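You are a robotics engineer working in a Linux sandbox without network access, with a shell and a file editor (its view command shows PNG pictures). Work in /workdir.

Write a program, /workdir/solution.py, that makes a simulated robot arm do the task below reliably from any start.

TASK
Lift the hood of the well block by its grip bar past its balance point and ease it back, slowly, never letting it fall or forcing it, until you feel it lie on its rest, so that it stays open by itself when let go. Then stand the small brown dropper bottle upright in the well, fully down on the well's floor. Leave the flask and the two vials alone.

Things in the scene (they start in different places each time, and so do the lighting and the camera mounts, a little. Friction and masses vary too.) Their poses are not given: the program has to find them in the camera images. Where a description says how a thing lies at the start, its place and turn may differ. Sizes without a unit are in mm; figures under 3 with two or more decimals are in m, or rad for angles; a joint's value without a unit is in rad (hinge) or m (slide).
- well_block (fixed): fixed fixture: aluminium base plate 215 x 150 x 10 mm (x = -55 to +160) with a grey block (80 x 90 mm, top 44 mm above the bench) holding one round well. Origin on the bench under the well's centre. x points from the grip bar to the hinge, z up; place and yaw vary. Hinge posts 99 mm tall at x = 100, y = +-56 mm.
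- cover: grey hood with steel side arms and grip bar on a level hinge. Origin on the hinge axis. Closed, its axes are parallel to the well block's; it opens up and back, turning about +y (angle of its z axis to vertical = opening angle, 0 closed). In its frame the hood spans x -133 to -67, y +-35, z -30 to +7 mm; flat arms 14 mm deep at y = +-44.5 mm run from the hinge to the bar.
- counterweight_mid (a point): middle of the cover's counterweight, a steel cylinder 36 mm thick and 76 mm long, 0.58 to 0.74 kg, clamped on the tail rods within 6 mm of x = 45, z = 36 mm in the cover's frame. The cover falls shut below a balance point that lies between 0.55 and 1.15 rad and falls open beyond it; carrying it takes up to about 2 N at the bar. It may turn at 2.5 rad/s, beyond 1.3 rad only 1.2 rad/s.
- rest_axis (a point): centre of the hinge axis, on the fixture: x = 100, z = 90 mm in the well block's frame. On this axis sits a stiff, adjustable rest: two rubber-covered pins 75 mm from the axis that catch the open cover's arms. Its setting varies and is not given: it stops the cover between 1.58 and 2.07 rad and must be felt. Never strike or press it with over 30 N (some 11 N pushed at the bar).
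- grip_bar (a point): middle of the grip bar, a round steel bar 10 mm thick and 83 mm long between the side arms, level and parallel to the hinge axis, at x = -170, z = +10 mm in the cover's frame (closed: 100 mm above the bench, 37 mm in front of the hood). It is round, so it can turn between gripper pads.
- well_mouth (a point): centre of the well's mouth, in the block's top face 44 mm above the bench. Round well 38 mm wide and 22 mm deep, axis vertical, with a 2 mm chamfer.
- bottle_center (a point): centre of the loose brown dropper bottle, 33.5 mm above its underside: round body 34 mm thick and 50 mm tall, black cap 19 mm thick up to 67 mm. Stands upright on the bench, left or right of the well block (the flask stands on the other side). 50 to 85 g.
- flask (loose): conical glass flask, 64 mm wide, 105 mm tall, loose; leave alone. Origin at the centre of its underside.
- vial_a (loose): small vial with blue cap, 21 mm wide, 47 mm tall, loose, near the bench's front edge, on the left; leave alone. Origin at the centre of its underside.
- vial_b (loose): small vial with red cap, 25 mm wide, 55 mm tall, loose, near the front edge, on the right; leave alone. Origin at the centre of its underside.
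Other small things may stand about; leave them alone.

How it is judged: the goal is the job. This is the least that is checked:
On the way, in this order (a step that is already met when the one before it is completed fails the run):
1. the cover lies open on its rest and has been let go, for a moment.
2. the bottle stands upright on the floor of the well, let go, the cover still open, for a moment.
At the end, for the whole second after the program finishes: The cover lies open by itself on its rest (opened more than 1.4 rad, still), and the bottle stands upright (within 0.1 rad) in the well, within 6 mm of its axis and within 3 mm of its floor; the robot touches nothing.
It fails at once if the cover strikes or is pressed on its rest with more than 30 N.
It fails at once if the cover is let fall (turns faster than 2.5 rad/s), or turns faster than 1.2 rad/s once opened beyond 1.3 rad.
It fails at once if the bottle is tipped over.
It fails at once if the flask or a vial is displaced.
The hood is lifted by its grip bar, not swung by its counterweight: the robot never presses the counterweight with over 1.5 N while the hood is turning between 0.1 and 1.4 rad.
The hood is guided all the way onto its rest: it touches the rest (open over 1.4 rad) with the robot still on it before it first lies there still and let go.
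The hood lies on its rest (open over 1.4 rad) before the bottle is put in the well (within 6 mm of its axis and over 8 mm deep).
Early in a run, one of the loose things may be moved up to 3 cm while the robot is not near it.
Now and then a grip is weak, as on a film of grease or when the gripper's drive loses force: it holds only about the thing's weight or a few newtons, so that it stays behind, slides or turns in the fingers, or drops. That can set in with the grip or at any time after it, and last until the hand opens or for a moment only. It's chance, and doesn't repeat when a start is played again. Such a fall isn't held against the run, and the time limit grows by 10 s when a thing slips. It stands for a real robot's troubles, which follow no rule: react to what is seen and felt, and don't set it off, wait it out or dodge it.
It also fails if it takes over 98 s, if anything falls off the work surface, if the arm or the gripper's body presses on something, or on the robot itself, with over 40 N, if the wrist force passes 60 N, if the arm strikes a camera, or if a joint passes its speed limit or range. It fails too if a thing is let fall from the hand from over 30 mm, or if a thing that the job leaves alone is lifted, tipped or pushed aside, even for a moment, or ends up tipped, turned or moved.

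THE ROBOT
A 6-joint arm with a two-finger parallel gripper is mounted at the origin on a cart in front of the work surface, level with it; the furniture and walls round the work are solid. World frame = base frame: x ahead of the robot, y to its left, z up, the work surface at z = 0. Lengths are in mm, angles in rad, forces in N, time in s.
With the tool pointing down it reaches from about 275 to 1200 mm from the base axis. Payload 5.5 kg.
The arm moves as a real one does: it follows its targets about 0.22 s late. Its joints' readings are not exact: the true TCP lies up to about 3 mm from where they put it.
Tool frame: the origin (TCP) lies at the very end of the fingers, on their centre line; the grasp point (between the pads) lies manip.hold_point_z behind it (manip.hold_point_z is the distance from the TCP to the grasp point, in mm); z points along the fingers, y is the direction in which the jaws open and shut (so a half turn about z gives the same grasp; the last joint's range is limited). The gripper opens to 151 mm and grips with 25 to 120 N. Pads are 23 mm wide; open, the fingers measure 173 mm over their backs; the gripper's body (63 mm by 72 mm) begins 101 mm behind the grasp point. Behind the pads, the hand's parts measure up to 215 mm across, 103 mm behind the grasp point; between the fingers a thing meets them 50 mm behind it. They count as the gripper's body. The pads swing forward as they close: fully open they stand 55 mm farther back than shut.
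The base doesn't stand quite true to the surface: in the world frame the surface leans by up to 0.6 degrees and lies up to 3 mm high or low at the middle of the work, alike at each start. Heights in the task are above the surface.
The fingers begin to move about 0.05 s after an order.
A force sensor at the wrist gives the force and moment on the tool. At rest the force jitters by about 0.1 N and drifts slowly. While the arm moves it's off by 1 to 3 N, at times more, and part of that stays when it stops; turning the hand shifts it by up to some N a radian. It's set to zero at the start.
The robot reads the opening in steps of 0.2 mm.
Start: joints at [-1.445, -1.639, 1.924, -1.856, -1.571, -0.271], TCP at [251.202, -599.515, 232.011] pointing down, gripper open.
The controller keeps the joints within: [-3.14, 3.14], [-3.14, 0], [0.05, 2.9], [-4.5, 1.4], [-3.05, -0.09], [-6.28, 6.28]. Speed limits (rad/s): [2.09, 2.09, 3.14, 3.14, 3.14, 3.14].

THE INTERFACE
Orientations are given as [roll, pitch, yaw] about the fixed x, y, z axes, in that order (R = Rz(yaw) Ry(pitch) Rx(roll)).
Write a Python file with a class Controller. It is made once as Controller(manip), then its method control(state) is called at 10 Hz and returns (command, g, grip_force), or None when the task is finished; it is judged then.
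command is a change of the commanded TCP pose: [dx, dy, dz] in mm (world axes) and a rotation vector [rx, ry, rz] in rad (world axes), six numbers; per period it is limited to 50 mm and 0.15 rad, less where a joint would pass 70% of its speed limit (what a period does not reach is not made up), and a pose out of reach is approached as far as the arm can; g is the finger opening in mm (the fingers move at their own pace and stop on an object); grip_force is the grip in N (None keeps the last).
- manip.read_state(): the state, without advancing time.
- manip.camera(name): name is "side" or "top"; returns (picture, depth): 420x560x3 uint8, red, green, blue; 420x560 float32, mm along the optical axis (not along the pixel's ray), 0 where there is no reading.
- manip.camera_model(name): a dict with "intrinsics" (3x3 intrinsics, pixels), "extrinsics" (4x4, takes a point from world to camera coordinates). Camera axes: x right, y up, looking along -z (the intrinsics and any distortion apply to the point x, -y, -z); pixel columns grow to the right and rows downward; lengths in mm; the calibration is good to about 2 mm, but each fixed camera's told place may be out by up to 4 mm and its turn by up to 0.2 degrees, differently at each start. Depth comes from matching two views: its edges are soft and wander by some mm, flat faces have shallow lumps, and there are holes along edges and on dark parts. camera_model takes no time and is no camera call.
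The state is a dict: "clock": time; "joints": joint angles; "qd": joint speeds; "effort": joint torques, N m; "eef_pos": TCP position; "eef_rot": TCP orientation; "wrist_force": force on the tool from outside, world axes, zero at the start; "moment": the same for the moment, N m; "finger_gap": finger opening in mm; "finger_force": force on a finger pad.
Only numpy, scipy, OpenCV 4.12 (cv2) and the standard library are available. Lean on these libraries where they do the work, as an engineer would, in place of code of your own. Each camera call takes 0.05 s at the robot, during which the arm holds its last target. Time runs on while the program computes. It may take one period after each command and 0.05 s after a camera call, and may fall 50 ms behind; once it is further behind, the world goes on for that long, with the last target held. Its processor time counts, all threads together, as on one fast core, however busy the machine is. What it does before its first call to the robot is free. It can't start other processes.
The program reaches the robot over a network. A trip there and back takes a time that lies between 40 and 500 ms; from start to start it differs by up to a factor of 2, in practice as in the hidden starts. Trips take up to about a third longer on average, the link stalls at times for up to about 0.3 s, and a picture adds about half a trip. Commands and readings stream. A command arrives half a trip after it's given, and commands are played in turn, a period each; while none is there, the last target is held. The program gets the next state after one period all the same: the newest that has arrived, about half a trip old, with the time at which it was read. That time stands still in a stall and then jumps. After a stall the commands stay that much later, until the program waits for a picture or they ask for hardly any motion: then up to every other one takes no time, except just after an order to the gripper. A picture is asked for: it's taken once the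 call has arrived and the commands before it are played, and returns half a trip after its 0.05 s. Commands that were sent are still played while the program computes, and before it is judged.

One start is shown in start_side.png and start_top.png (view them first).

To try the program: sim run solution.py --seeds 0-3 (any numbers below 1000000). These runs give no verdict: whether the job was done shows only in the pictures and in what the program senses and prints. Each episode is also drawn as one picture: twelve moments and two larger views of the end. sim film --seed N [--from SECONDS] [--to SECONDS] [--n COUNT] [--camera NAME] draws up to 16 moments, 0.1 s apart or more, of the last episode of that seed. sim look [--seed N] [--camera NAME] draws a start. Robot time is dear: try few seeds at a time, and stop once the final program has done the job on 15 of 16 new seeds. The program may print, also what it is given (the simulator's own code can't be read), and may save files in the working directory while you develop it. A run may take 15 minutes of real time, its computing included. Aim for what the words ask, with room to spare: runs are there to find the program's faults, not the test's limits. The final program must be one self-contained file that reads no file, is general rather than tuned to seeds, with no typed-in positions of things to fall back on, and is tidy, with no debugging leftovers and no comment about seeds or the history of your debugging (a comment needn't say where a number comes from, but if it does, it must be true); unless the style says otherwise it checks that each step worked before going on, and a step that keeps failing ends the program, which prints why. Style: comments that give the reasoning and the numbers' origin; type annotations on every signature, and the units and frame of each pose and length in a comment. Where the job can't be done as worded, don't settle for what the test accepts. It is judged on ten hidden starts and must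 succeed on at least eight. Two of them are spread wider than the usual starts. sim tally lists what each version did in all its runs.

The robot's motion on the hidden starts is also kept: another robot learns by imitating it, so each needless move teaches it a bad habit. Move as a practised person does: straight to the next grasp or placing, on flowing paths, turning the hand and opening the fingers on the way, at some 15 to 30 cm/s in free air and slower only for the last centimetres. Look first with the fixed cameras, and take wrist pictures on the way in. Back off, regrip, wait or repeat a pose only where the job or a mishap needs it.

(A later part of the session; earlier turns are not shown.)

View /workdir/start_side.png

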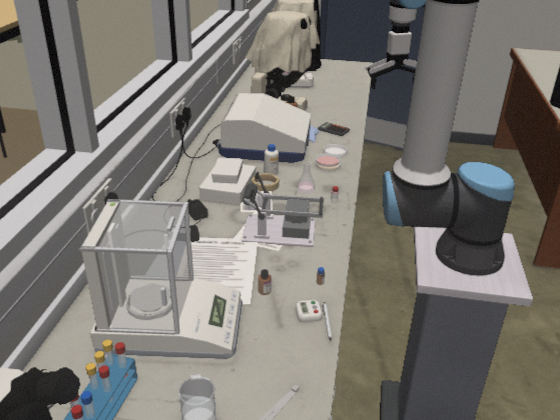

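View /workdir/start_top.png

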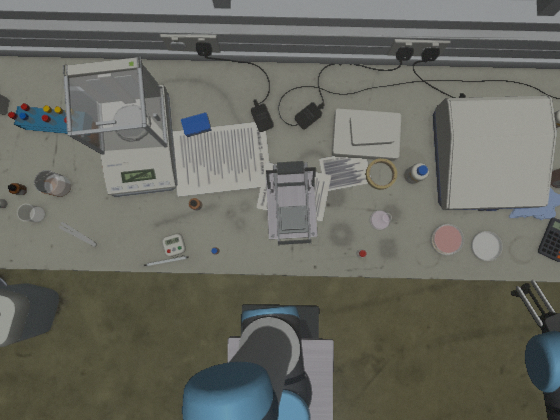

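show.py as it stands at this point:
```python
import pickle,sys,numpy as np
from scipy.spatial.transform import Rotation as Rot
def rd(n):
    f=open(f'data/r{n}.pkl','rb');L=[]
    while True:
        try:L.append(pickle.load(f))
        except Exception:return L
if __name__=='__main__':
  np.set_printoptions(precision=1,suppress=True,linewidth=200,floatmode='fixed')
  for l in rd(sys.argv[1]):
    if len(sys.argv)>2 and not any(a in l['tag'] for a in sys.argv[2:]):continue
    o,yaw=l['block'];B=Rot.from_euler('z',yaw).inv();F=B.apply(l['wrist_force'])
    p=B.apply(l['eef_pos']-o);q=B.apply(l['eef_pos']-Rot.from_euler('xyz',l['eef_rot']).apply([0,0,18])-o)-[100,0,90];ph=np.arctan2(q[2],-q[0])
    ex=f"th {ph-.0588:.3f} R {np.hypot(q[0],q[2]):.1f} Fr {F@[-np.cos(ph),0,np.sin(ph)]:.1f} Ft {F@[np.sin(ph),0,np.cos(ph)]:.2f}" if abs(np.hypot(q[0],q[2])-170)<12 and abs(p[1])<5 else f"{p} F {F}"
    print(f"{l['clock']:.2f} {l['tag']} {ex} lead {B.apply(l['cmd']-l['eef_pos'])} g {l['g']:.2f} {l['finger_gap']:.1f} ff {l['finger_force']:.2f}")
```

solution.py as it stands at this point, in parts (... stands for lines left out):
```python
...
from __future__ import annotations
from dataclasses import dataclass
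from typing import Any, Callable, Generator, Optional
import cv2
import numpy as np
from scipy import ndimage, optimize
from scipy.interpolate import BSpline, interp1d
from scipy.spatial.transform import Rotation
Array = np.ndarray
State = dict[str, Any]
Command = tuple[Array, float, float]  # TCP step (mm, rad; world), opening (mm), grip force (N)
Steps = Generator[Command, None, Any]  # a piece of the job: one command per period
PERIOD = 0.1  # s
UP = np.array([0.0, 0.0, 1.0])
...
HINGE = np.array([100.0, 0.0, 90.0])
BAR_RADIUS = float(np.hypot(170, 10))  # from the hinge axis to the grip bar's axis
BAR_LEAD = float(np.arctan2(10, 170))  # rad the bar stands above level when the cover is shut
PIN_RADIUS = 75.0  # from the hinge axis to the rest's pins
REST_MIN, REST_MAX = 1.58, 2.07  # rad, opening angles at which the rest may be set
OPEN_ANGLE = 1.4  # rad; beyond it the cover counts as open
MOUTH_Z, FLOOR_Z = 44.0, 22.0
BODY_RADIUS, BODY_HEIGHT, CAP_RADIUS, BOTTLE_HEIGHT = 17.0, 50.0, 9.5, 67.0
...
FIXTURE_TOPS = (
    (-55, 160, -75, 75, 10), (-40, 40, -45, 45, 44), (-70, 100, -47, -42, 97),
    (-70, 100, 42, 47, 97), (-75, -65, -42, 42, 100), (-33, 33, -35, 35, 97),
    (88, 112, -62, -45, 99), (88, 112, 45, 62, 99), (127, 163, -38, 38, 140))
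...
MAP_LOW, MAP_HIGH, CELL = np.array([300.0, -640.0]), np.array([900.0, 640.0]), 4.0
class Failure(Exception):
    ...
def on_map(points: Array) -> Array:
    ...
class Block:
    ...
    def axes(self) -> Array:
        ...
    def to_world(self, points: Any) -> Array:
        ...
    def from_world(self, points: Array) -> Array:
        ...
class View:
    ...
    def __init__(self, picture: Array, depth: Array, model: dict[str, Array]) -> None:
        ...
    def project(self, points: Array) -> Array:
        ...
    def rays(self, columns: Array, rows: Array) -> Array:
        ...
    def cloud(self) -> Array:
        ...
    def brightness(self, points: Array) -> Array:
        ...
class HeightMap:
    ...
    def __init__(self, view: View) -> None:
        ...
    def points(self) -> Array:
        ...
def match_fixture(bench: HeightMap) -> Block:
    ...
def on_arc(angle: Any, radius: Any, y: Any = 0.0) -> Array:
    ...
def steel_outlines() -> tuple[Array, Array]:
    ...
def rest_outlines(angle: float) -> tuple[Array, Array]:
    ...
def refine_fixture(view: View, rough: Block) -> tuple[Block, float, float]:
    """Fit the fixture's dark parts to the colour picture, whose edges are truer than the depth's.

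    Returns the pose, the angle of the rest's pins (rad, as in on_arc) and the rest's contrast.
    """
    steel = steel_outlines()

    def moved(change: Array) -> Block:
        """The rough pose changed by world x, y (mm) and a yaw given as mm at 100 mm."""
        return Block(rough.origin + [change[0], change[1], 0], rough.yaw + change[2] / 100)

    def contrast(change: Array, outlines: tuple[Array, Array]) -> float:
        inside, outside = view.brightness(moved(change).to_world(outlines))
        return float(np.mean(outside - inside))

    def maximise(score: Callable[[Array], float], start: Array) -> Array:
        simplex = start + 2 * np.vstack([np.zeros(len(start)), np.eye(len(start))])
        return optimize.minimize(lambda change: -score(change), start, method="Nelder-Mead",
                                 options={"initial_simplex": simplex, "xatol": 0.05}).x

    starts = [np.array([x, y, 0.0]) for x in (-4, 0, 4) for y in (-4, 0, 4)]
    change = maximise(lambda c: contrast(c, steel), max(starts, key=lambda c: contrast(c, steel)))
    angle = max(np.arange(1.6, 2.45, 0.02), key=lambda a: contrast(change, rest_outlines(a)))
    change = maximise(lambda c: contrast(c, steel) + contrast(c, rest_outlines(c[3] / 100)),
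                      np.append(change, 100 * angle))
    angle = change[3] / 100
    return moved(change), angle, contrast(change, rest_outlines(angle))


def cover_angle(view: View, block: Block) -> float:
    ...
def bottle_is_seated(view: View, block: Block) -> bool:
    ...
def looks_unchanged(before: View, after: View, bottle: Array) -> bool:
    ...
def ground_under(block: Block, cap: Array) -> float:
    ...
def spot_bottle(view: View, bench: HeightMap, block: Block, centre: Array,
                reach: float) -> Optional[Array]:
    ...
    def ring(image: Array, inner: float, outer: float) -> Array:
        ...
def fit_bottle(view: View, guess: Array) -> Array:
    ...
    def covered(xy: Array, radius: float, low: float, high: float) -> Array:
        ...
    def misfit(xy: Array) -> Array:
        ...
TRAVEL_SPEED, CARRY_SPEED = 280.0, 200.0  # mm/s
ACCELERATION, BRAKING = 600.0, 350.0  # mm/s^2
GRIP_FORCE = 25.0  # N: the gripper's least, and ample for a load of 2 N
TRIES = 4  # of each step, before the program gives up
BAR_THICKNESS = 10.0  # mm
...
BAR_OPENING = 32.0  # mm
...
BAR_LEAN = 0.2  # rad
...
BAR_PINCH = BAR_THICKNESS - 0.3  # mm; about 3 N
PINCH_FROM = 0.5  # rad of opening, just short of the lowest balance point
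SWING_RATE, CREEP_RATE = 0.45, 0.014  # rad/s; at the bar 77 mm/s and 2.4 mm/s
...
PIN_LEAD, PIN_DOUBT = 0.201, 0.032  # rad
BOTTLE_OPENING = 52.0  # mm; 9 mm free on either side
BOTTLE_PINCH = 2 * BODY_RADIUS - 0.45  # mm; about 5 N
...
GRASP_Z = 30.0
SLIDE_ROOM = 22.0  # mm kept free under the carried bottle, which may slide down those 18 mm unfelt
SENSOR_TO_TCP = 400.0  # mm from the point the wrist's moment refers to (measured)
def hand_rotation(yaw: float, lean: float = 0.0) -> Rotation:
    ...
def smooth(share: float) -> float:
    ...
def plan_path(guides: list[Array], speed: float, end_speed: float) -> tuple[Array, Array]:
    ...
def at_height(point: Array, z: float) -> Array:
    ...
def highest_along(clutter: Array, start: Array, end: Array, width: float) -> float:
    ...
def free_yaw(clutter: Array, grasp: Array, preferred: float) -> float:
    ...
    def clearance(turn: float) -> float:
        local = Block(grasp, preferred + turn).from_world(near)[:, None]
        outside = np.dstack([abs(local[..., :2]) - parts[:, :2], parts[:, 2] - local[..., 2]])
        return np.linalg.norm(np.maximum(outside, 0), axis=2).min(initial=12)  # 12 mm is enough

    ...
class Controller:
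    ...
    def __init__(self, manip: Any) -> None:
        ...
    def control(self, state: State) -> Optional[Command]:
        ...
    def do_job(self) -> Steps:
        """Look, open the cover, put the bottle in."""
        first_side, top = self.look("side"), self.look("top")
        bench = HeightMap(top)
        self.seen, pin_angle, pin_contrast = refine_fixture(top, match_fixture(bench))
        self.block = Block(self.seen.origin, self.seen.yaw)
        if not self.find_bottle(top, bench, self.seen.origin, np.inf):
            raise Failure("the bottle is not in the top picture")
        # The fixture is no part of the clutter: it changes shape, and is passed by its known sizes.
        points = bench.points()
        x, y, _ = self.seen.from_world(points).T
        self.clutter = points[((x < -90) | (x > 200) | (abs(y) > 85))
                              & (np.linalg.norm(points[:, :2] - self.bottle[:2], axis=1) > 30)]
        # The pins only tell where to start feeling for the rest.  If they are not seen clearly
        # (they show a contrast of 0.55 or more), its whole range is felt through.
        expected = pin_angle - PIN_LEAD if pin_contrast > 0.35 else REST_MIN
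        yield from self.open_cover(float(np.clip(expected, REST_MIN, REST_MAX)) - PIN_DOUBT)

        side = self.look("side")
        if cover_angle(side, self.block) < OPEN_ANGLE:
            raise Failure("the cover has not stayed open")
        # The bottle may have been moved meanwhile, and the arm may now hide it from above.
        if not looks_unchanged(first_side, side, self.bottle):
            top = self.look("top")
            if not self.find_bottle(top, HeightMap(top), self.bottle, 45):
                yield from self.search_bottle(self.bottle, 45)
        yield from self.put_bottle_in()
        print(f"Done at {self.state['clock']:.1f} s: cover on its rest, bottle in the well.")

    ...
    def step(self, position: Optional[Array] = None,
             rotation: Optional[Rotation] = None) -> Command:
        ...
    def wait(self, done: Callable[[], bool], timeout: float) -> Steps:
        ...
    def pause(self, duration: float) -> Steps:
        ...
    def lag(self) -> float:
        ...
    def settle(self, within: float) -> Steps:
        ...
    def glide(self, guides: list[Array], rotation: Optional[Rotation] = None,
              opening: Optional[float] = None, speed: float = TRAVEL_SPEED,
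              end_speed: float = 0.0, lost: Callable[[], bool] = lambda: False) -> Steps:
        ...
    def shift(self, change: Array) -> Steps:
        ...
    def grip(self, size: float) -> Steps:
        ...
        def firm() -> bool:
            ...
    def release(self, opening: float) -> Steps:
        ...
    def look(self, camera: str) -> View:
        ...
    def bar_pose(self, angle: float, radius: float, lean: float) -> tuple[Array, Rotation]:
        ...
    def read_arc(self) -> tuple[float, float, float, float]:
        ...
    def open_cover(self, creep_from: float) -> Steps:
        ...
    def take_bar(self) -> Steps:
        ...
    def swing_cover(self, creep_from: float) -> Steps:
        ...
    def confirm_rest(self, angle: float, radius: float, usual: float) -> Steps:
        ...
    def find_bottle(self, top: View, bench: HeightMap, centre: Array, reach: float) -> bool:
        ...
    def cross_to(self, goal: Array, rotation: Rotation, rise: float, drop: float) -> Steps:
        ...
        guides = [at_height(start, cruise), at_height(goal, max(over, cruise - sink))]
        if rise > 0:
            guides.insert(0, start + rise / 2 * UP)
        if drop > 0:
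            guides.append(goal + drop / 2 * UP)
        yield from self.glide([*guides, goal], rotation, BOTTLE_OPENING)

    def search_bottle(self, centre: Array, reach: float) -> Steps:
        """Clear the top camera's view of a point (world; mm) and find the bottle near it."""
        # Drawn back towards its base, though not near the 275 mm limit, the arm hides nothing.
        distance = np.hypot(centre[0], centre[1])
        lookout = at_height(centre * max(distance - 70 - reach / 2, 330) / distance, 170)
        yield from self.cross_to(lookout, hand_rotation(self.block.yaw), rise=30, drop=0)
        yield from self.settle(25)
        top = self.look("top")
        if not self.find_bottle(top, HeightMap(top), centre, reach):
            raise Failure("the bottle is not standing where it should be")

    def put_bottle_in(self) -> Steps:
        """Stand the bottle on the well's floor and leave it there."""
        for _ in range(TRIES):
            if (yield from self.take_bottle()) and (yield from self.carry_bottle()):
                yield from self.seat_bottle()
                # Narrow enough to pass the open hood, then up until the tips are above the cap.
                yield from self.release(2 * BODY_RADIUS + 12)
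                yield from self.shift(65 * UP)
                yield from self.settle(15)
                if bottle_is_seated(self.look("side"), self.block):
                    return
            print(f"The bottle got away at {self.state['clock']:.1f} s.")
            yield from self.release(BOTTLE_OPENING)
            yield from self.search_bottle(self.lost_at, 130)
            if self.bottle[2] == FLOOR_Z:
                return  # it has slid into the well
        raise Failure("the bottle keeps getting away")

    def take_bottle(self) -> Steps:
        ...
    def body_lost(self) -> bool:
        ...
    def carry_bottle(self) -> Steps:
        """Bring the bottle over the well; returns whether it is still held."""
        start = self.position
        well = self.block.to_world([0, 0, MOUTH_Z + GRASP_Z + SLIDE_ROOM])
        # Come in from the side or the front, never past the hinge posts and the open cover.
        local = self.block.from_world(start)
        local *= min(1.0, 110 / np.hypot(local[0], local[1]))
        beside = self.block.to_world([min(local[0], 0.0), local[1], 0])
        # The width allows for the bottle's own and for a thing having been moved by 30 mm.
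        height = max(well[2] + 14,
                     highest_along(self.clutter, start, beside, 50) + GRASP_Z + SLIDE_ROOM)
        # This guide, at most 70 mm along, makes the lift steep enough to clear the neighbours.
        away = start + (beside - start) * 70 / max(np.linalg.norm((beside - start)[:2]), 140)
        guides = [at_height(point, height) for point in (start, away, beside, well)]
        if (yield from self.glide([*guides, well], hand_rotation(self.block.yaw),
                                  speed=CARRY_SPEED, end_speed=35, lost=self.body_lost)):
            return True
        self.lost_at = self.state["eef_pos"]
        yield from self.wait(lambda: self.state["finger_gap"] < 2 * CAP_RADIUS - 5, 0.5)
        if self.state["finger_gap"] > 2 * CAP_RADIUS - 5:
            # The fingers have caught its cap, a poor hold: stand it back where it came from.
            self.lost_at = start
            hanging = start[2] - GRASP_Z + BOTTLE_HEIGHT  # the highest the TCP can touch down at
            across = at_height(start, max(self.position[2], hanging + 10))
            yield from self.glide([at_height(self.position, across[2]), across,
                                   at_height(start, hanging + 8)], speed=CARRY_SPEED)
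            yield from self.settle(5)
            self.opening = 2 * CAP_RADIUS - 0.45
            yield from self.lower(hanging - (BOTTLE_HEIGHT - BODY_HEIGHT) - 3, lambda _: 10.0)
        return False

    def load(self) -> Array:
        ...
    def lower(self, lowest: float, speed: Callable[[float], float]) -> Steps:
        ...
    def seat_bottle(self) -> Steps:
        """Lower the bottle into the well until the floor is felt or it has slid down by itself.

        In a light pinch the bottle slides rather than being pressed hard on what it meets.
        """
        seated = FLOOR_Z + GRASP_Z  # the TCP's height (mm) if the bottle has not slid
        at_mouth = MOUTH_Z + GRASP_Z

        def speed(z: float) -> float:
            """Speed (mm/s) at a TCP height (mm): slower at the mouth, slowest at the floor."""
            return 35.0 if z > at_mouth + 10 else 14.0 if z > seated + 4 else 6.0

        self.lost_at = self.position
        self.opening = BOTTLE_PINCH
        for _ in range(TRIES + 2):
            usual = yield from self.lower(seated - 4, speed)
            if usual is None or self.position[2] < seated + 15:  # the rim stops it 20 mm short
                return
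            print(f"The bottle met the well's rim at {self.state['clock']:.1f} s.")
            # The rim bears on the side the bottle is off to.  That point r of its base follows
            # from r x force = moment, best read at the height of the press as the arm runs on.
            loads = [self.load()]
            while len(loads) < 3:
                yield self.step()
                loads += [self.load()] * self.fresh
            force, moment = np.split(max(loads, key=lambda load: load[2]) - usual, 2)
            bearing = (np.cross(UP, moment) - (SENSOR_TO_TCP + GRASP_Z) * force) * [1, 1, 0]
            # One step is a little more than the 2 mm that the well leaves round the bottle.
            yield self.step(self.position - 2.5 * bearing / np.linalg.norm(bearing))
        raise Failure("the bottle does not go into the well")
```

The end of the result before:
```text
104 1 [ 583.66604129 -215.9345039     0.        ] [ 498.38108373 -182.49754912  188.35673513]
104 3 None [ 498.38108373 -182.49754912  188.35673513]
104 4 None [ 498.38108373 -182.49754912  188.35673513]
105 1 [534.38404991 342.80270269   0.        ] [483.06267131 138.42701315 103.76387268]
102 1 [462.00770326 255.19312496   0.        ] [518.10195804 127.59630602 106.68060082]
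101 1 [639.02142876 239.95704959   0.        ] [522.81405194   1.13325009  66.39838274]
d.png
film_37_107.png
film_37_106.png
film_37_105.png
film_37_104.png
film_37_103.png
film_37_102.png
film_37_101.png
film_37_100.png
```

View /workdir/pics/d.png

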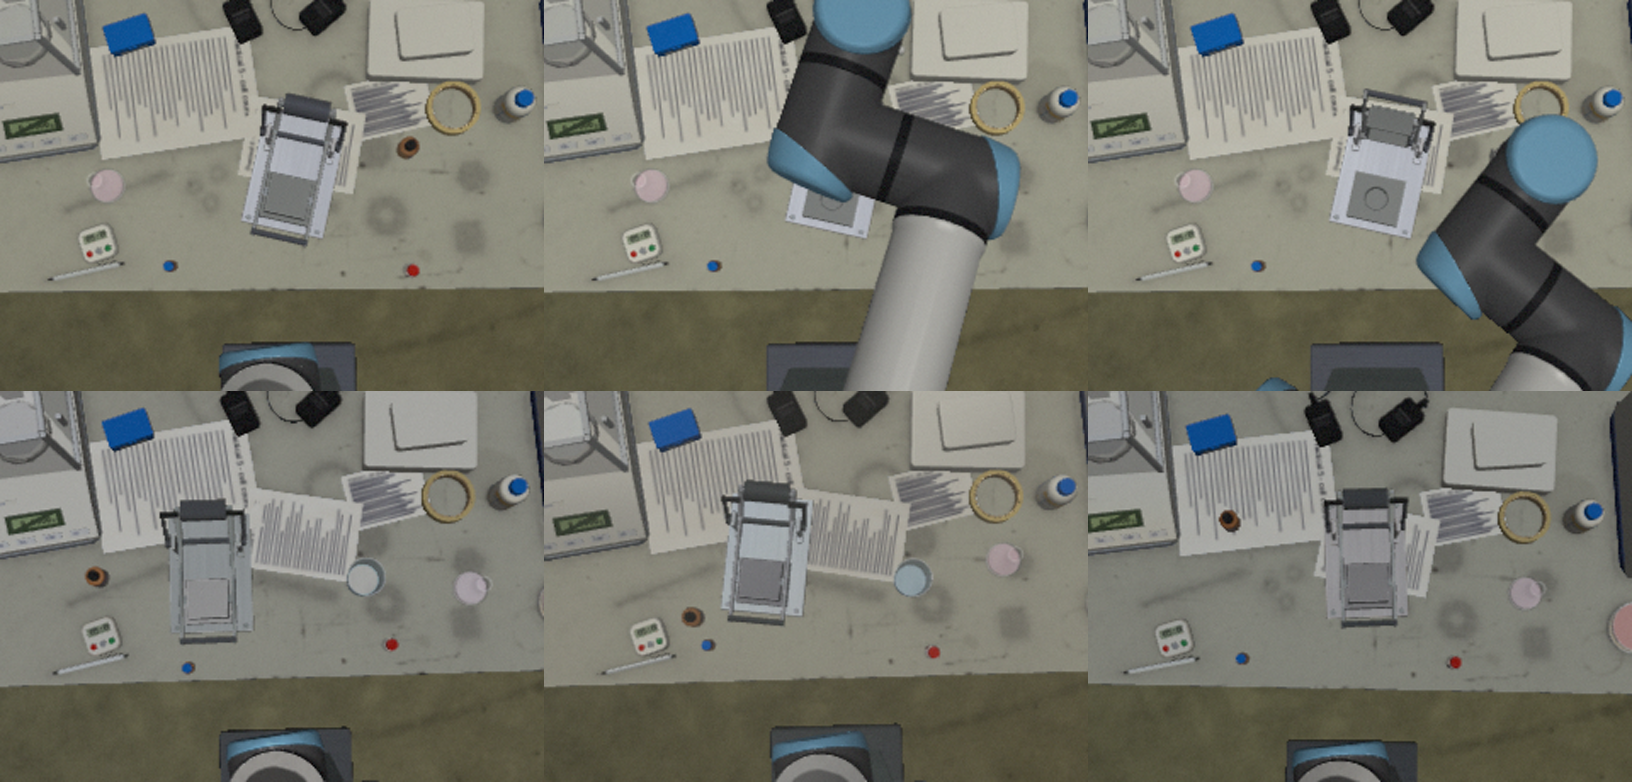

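```bash
cd /workdir; cat > f.py <<'E'
from show import *
import solution as S,time,glob
np.set_printoptions(precision=1,suppress=True)
for n in sorted(int(f[6:-4]) for f in glob.glob('data/r[0-9]*.pkl')):
    L=rd(n);p=[p for l in L for p in l['pics']][1];v=S.View(*p[1:]);h=S.HeightMap(v);t=time.process_time();r=S.match_fixture(h);t1=time.process_time();b,pin,co=S.refine_fixture(v,r)
    print(n,b.origin[:2],round(b.yaw,3),'rough',(r.origin-b.origin)[:2],round(r.yaw-b.yaw,3),'pin',round(pin,3),round(co,2),round(t1-t,2),round(time.process_time()-t1,2))
E
python3 f.py | grep -E '^10[0-9] '
python3 - <<'E'
s=open('/workdir/solution.py').read()
a=s.index("    starts = [np.array([x, y, 0.0])");b=s.index("    angle = max(np.arange(1.6")
s=s[:a]+'''    # The outlines are only some mm wide, so the fit starts from the best few of a grid of poses
    # that covers the rough pose's error.
    grid = np.mgrid[-6:7:3, -9:10:3, -9:10:3].reshape(3, -1).T.astype(float)
    starts = sorted(grid, key=lambda c: -contrast(c, steel))[:3]
    change = max((maximise(lambda c: contrast(c, steel), start) for start in starts),
                 key=lambda c: contrast(c, steel))
'''+s[b:]
open('/workdir/solution.py','w').write(s)
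E
python3 f.py
```

```text
100 [533.2  32.2] -0.273 rough [-0.2  1.1] -0.027 pin 2.226 0.45 0.21 0.09
101 [525.2  -5. ] 0.099 rough [-2.  -7.5] 0.001 pin 1.964 0.05 0.23 0.08
102 [520.7 127.3] -0.117 rough [-1.2 -0.6] -0.033 pin 1.879 0.7 0.18 0.05
103 [510.4  83.6] 0.221 rough [1.5 3.5] -0.021 pin 1.829 0.88 0.21 0.06
104 [495.2  -3.9] -0.223 rough [0.7 0.9] 0.023 pin 1.921 0.92 0.19 0.07
105 [484.9 141.7] 0.0 rough [ 2.1 -1.7] -0.0 pin 2.066 0.76 0.21 0.06
106 [527.7 -38.1] -0.019 rough [-0.7  0.3] -0.031 pin 1.912 0.77 0.19 0.09
107 [503.6 -33. ] 0.142 rough [-0.1 -1.8] 0.008 pin 2.205 0.75 0.19 0.11
0 [511.6  40.3] -0.291 rough [ 1.4 -3. ] -0.009 pin 1.867 0.9 0.23 0.11
1 [515.7 156.1] 0.271 rough [0.7 0.7] -0.021 pin 1.933 0.84 0.21 0.12
2 [543.9 -47.4] -0.247 rough [ 0.5 -1.4] -0.003 pin 2.03 0.68 0.21 0.11
3 [558.1  20.2] 0.052 rough [ 1.  -2.4] -0.002 pin 2.224 0.65 0.21 0.11
4 [563.9 120.3] -0.254 rough [ 0.5 -1.2] 0.004 pin 2.207 0.69 0.21 0.1
5 [517.9  19.5] -0.29 rough [-0.9 -2.2] -0.01 pin 2.024 0.79 0.21 0.1
6 [505.3  -8.8] -0.07 rough [-2.2 -1. ] 0.02 pin 1.866 0.62 0.21 0.09
7 [551.8 138.8] -0.158 rough [0.1 2.1] -0.042 pin 1.877 0.88 0.21 0.14
8 [566.  136.6] -0.152 rough [-2.5 -1.9] 0.002 pin 2.042 0.83 0.2 0.11
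9 [555.4  42.9] -0.245 rough [-3.   0.2] -0.005 pin 1.953 0.83 0.21 0.11
10 [495.8 -35.4] -0.212 rough [0.1 0.3] 0.012 pin 2.18 0.58 0.19 0.12
11 [487.  106.5] -0.28 rough [2.  2.8] -0.02 pin 1.904 0.92 0.22 0.11
12 [571.7  22. ] -0.195 rough [ 4.2 -1. ] -0.005 pin 2.211 0.66 0.21 0.11
13 [548.3 128.9] -0.14 rough [3.2 1.9] -0.01 pin 2.148 0.56 0.22 0.1
14 [564.   34.5] 0.218 rough [-0.1  0.6] -0.018 pin 2.185 0.66 0.21 0.1
100 [533.2  32.2] -0.273 rough [-0.2  1.1] -0.027 pin 2.226 0.45 0.21 0.12
101 [525.4 -10.4] 0.056 rough [-2.2 -2.1] 0.044 pin 1.965 0.83 0.21 0.1
102 [520.6 127.2] -0.117 rough [-1.1 -0.5] -0.033 pin 1.88 0.7 0.23 0.12
103 [510.4  83.6] 0.221 rough [1.5 3.5] -0.021 pin 1.829 0.88 0.2 0.14
104 [495.1  -3.9] -0.223 rough [0.8 0.9] 0.023 pin 1.922 0.92 0.28 0.12
105 [485.  141.6] 0.0 rough [ 2.  -1.6] -0.0 pin 2.065 0.76 0.23 0.12
106 [527.6 -38.1] -0.019 rough [-0.6  0.4] -0.031 pin 1.913 0.77 0.21 0.1
107 [503.6 -33. ] 0.142 rough [-0.1 -1.8] 0.008 pin 2.206 0.75 0.19 0.11
```

```bash
cd /workdir; python3 - <<'E'
s=open('solution.py').read()
def rep(a,b):
    global s
    assert s.count(a)==1,(s.count(a),a)
    s=s.replace(a,b)
def between(a,b,new):
    global s
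    i=s.index(a);j=s.index(b,i) if b else len(s);s=s[:i]+new+s[j:]
rep("a contrast of 0.55 or more","a contrast of 0.45 or more")
rep("pin_contrast > 0.35","pin_contrast > 0.3")
between("    def search_bottle","    def put_bottle_in",'''    def search_bottle(self, centre: Array, reaches: tuple[float, ...]) -> Steps:
        """Clear the top camera's view round a point (world; mm) and find the bottle there.

        The reaches (mm) from that point are tried in turn.
        """
        camera_x = np.linalg.inv(self.manip.camera_model("top")["extrinsics"])[0, 3]
        for reach in reaches:
            # Draw back in x until the hand is clear, and the wrist too: it stands so much nearer
            # the camera that it is seen 1.8 times enlarged, hiding 110 mm round its axis.
            edge = centre[0] - reach
            x = min(edge - 80, camera_x + (edge - 110 - camera_x) / 1.8)
            x = max(x, np.sqrt(max(NEAREST_REACH ** 2 - centre[1] ** 2, 0)), 250)
            yield from self.cross_to(np.array([x, centre[1], 170]), hand_rotation(self.block.yaw),
                                     rise=30, drop=0)
            yield from self.settle(25)
            top = self.look("top")
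            if self.find_bottle(top, HeightMap(top), centre, reach):
                return
        raise Failure("the bottle is not to be seen standing upright")

''')
rep("self.search_bottle(self.bottle, 45)","self.search_bottle(self.bottle, (45, 200))")
rep("self.search_bottle(self.lost_at, 130)","self.search_bottle(self.lost_at, (60, 200))")
rep("TRIES = 4 ","NEAREST_REACH = 330.0  # mm from the base axis; well outside the arm's limit of 275\nTRIES = 4 ")
rep("min(initial=12)  # 12 mm is enough","min(initial=8)")
rep('''        local = Block(grasp, preferred''','''        """Least distance (mm) to the clutter, up to 8: enough, as depth makes things look fat."""
        local = Block(grasp, preferred''')
rep("self.bottle[:2], axis=1) > 30)","self.bottle[:2], axis=1) > 33)")
between("        # The width allows for the bottle's own","        if (yield from self.glide([*guides, well]",'''        # Carried low it does not fall far, should it slip.  The 50 mm of width allow for its own
        # and for a thing having been moved; things under 18 mm are not in the clutter.
        low = max(highest_along(self.clutter, start, beside, 50), 18) + GRASP_Z + SLIDE_ROOM
        high = max(low, well[2] + 14)
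        # The lift ends, and the rise to the block begins, within 70 mm of the leg's ends.
        ramp = (beside - start) * 70 / max(np.linalg.norm((beside - start)[:2]), 200)
        guides = [at_height(start, low), at_height(start + ramp, low), at_height(beside - ramp, low),
                  at_height(beside, high), at_height(well, high)]
''')
between("        for _ in range(TRIES + 2):",None,'''        # The rim stops the bottle at least 20 mm above where the floor does.
        rim_above, aside = seated + 15, np.zeros(3)
        for _ in range(2 * TRIES):
            usual = yield from self.lower(seated - 4, speed)
            if usual is None or self.position[2] < rim_above:
                return
            print(f"The bottle met the well's rim at {self.state['clock']:.1f} s.")
            rim_above = self.position[2] - 12  # each touch may push it a few mm up the pads
            # The rim bears on the side the bottle is off to.  That point r of its base follows
            # from r x force = moment, read while the arm runs on and presses.
            loads = [self.load() - usual]
            while len(loads) < 3:
                yield self.step()
                loads += [self.load() - usual] * self.fresh
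            force, moment = np.split(np.maximum(np.array(loads)[:, 2], 0) ** 2 @ loads, 2)
            bearing = (np.cross(UP, moment) - (SENSOR_TO_TCP + GRASP_Z) * force) * [1, 1, 0]
            # The bearing is noisy, so the last one still counts a little.  One step is a little
            # more than the 2 mm that the well leaves round the bottle.
            aside = aside / 2 - bearing / np.linalg.norm(bearing)
            yield self.step(self.position + 2.5 * aside / np.linalg.norm(aside))
        raise Failure("the bottle does not go into the well")
''')
rep("        guides = [at_height(start, low), at_height(start + ramp, low), at_height(beside - ramp, low),\n                  at_height(beside, high), at_height(well, high)]","        guides = [at_height(point, low) for point in (start, start + ramp, beside - ramp)]\n        guides += [at_height(beside, high), at_height(well, high)]")
open('solution.py','w').write(s)
E
cat > f2.py <<'E'
from show import *
import solution as S,time,glob
rng=np.random.default_rng(0);bad=0;N=0
for n in sorted(int(f[6:-4]) for f in glob.glob('data/r[0-9]*.pkl')):
    L=rd(n);p=[p for l in L for p in l['pics']][1];v=S.View(*p[1:]);h=S.HeightMap(v);b,pin,co=S.refine_fixture(v,S.match_fixture(h))
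    for k in range(12):
        d=rng.uniform(-1,1,3)*[6,6,.07];c,p2,co2=S.refine_fixture(v,S.Block(b.origin+[d[0],d[1],0],b.yaw+d[2]));N+=1
        if np.linalg.norm(c.origin-b.origin)>.7 or abs(p2-pin)>.01:bad+=1;print(n,d.round(2),(c.origin-b.origin).round(1),round(p2-pin,3),round(co2,2))
print(bad,N)
E
python3 f2.py; python3 show.py 105 seat lower | tr -s ' ' | sed -n '10,48p' | cut -c1-110
```

```text
0 276
22.49 seat_bottle/lower [-0.1 0.0 83.8] F [ 0.1 0.2 -0.7] lead [ 0.1 -0.0 -8.8] g 33.55 33.6 ff 6.66
22.59 seat_bottle/lower [-0.1 0.0 81.6] F [ 0.1 0.1 -0.7] lead [ 0.1 -0.0 -8.0] g 33.55 33.6 ff 6.66
22.67 seat_bottle/lower [-0.1 0.0 80.3] F [ 0.1 -0.1 -0.4] lead [ 0.1 -0.0 -8.1] g 33.55 33.6 ff 6.66
22.67 seat_bottle/lower [-0.1 0.0 80.3] F [ 0.1 -0.1 -0.4] lead [ 0.1 -0.0 -8.1] g 33.55 33.6 ff 6.66
22.89 seat_bottle/lower [-0.1 0.0 76.9] F [-0.0 0.2 -0.2] lead [ 0.1 -0.0 -6.1] g 33.55 33.6 ff 6.66
22.98 seat_bottle/lower [-0.0 0.0 75.7] F [ 0.2 -0.0 -0.6] lead [ 0.0 -0.0 -6.3] g 33.55 33.6 ff 6.66
23.09 seat_bottle/lower [ 0.2 -0.2 74.5] F [-2.5 -3.8 9.3] lead [-0.2 0.2 0.0] g 33.55 33.6 ff 7.68
23.18 put_bottle_in/seat_bottle [ 0.6 -0.4 73.7] F [-2.6 -5.2 11.4] lead [-0.6 0.4 0.7] g 33.55 33.6 ff 8.61
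23.29 put_bottle_in/seat_bottle [ 0.7 -0.5 72.3] F [-2.9 -5.7 12.5] lead [-0.7 0.5 2.1] g 33.55 33.6 ff 9.55
23.38 put_bottle_in/seat_bottle [ 0.7 -0.5 72.0] F [-1.6 -4.6 9.7] lead [-1.0 -2.0 2.4] g 33.55 33.6 ff 9.43
23.49 seat_bottle/lower [ 0.2 -0.1 73.0] F [-0.0 -0.6 -0.2] lead [-0.5 -2.4 0.1] g 33.55 33.6 ff 8.20
23.59 seat_bottle/lower [-0.0 -0.0 73.7] F [ 0.0 0.1 -0.7] lead [-0.3 -2.5 -2.0] g 33.55 33.6 ff 8.21
23.69 seat_bottle/lower [-0.1 -0.5 74.1] F [-0.2 -0.2 -0.5] lead [-0.2 -2.0 -3.8] g 33.55 33.6 ff 8.21
23.80 seat_bottle/lower [-0.2 -1.5 74.0] F [ 0.1 -0.3 -0.5] lead [-0.1 -1.0 -5.1] g 33.55 33.6 ff 8.21
23.89 seat_bottle/lower [-0.3 -2.0 73.3] F [ 0.1 -0.1 -0.5] lead [-0.0 -0.5 -5.8] g 33.55 33.6 ff 8.21
23.99 seat_bottle/lower [-0.2 -2.3 72.2] F [-0.0 -0.5 3.6] lead [-0.1 -0.2 0.0] g 33.55 33.6 ff 8.88
24.08 put_bottle_in/seat_bottle [ 0.2 -2.6 71.5] F [-1.1 -2.6 10.1] lead [-0.5 0.1 0.7] g 33.55 33.6 ff 10.68
24.19 put_bottle_in/seat_bottle [ 0.8 -2.9 70.6] F [ 0.9 -4.9 13.6] lead [-1.1 0.4 1.7] g 33.55 33.6 ff 12.49
24.30 put_bottle_in/seat_bottle [ 0.9 -2.9 70.6] F [ 1.9 -3.4 7.7] lead [1.3 0.7 1.7] g 33.55 33.6 ff 12.01
24.39 seat_bottle/lower [ 0.5 -2.6 71.3] F [ 3.3 -0.8 1.0] lead [ 1.7 0.4 -0.4] g 33.55 33.6 ff 10.37
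24.49 seat_bottle/lower [ 0.1 -2.5 71.8] F [ 1.0 -0.3 1.1] lead [ 2.1 0.3 -2.4] g 33.55 33.6 ff 9.94
24.59 seat_bottle/lower [ 0.3 -2.4 72.0] F [-0.0 -0.2 -0.1] lead [ 1.9 0.1 -4.0] g 33.55 33.6 ff 9.93
24.69 seat_bottle/lower [ 1.1 -2.4 71.8] F [ 0.1 -0.2 -0.2] lead [ 1.1 0.1 -5.2] g 33.55 33.6 ff 9.89
24.80 seat_bottle/lower [ 1.8 -2.4 71.1] F [-2.2 -2.6 5.5] lead [0.4 0.2 0.0] g 33.55 33.6 ff 11.18
24.90 put_bottle_in/seat_bottle [ 2.1 -2.4 70.0] F [ 0.3 -0.2 -0.9] lead [0.1 0.1 1.1] g 33.55 33.6 ff 9.87
24.99 put_bottle_in/seat_bottle [ 2.1 -2.3 68.7] F [ 0.2 -0.4 -0.7] lead [0.1 0.0 2.4] g 33.55 33.6 ff 9.86
25.10 put_bottle_in/seat_bottle [ 2.0 -2.3 68.5] F [ 0.3 -0.2 -0.8] lead [-2.1 -1.0 2.6] g 33.55 33.6 ff 9.83
25.19 seat_bottle/lower [ 2.1 -2.3 69.6] F [-0.1 -0.3 -0.7] lead [-2.2 -1.0 0.1] g 33.55 33.6 ff 9.83
25.29 seat_bottle/lower [ 2.1 -2.3 70.4] F [-0.0 -0.2 -0.4] lead [-2.3 -1.0 -2.1] g 33.55 33.6 ff 9.83
25.38 seat_bottle/lower [ 1.8 -2.5 70.8] F [ 0.1 -0.1 -0.4] lead [-1.9 -0.8 -3.8] g 33.55 33.6 ff 9.82
25.50 seat_bottle/lower [ 1.0 -2.9 70.7] F [ 1.4 -0.1 0.1] lead [-1.1 -0.4 -5.2] g 33.55 33.6 ff 9.67
25.60 seat_bottle/lower [ 0.7 -3.1 70.1] F [ 2.3 -0.3 0.9] lead [-0.8 -0.1 -6.0] g 33.55 33.6 ff 9.71
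25.70 seat_bottle/lower [ 0.6 -3.2 69.1] F [ 3.1 -0.1 1.3] lead [-0.7 -0.0 -6.4] g 33.55 33.6 ff 9.70
25.79 seat_bottle/lower [ 0.5 -3.2 68.0] F [ 3.1 -0.5 1.3] lead [-0.7 0.0 -6.7] g 33.55 33.6 ff 9.69
25.89 seat_bottle/lower [ 0.5 -3.3 66.6] F [ 3.4 -0.4 1.1] lead [-0.6 0.0 -6.7] g 33.55 33.6 ff 9.68
25.99 seat_bottle/lower [ 0.5 -3.3 65.3] F [ 3.4 -0.3 0.9] lead [-0.6 0.1 -6.8] g 33.55 33.6 ff 9.68
26.09 seat_bottle/lower [ 0.5 -3.3 63.9] F [ 3.5 -0.3 1.1] lead [-0.6 0.1 -6.8] g 33.55 33.6 ff 9.68
26.20 seat_bottle/lower [ 0.5 -3.3 62.4] F [ 3.2 -0.4 1.3] lead [-0.6 0.1 -6.7] g 33.55 33.6 ff 9.68
26.29 seat_bottle/lower [ 0.5 -3.3 61.1] F [ 3.2 -0.4 1.6] lead [-0.6 0.1 -6.0] g 33.55 33.6 ff 9.67
```

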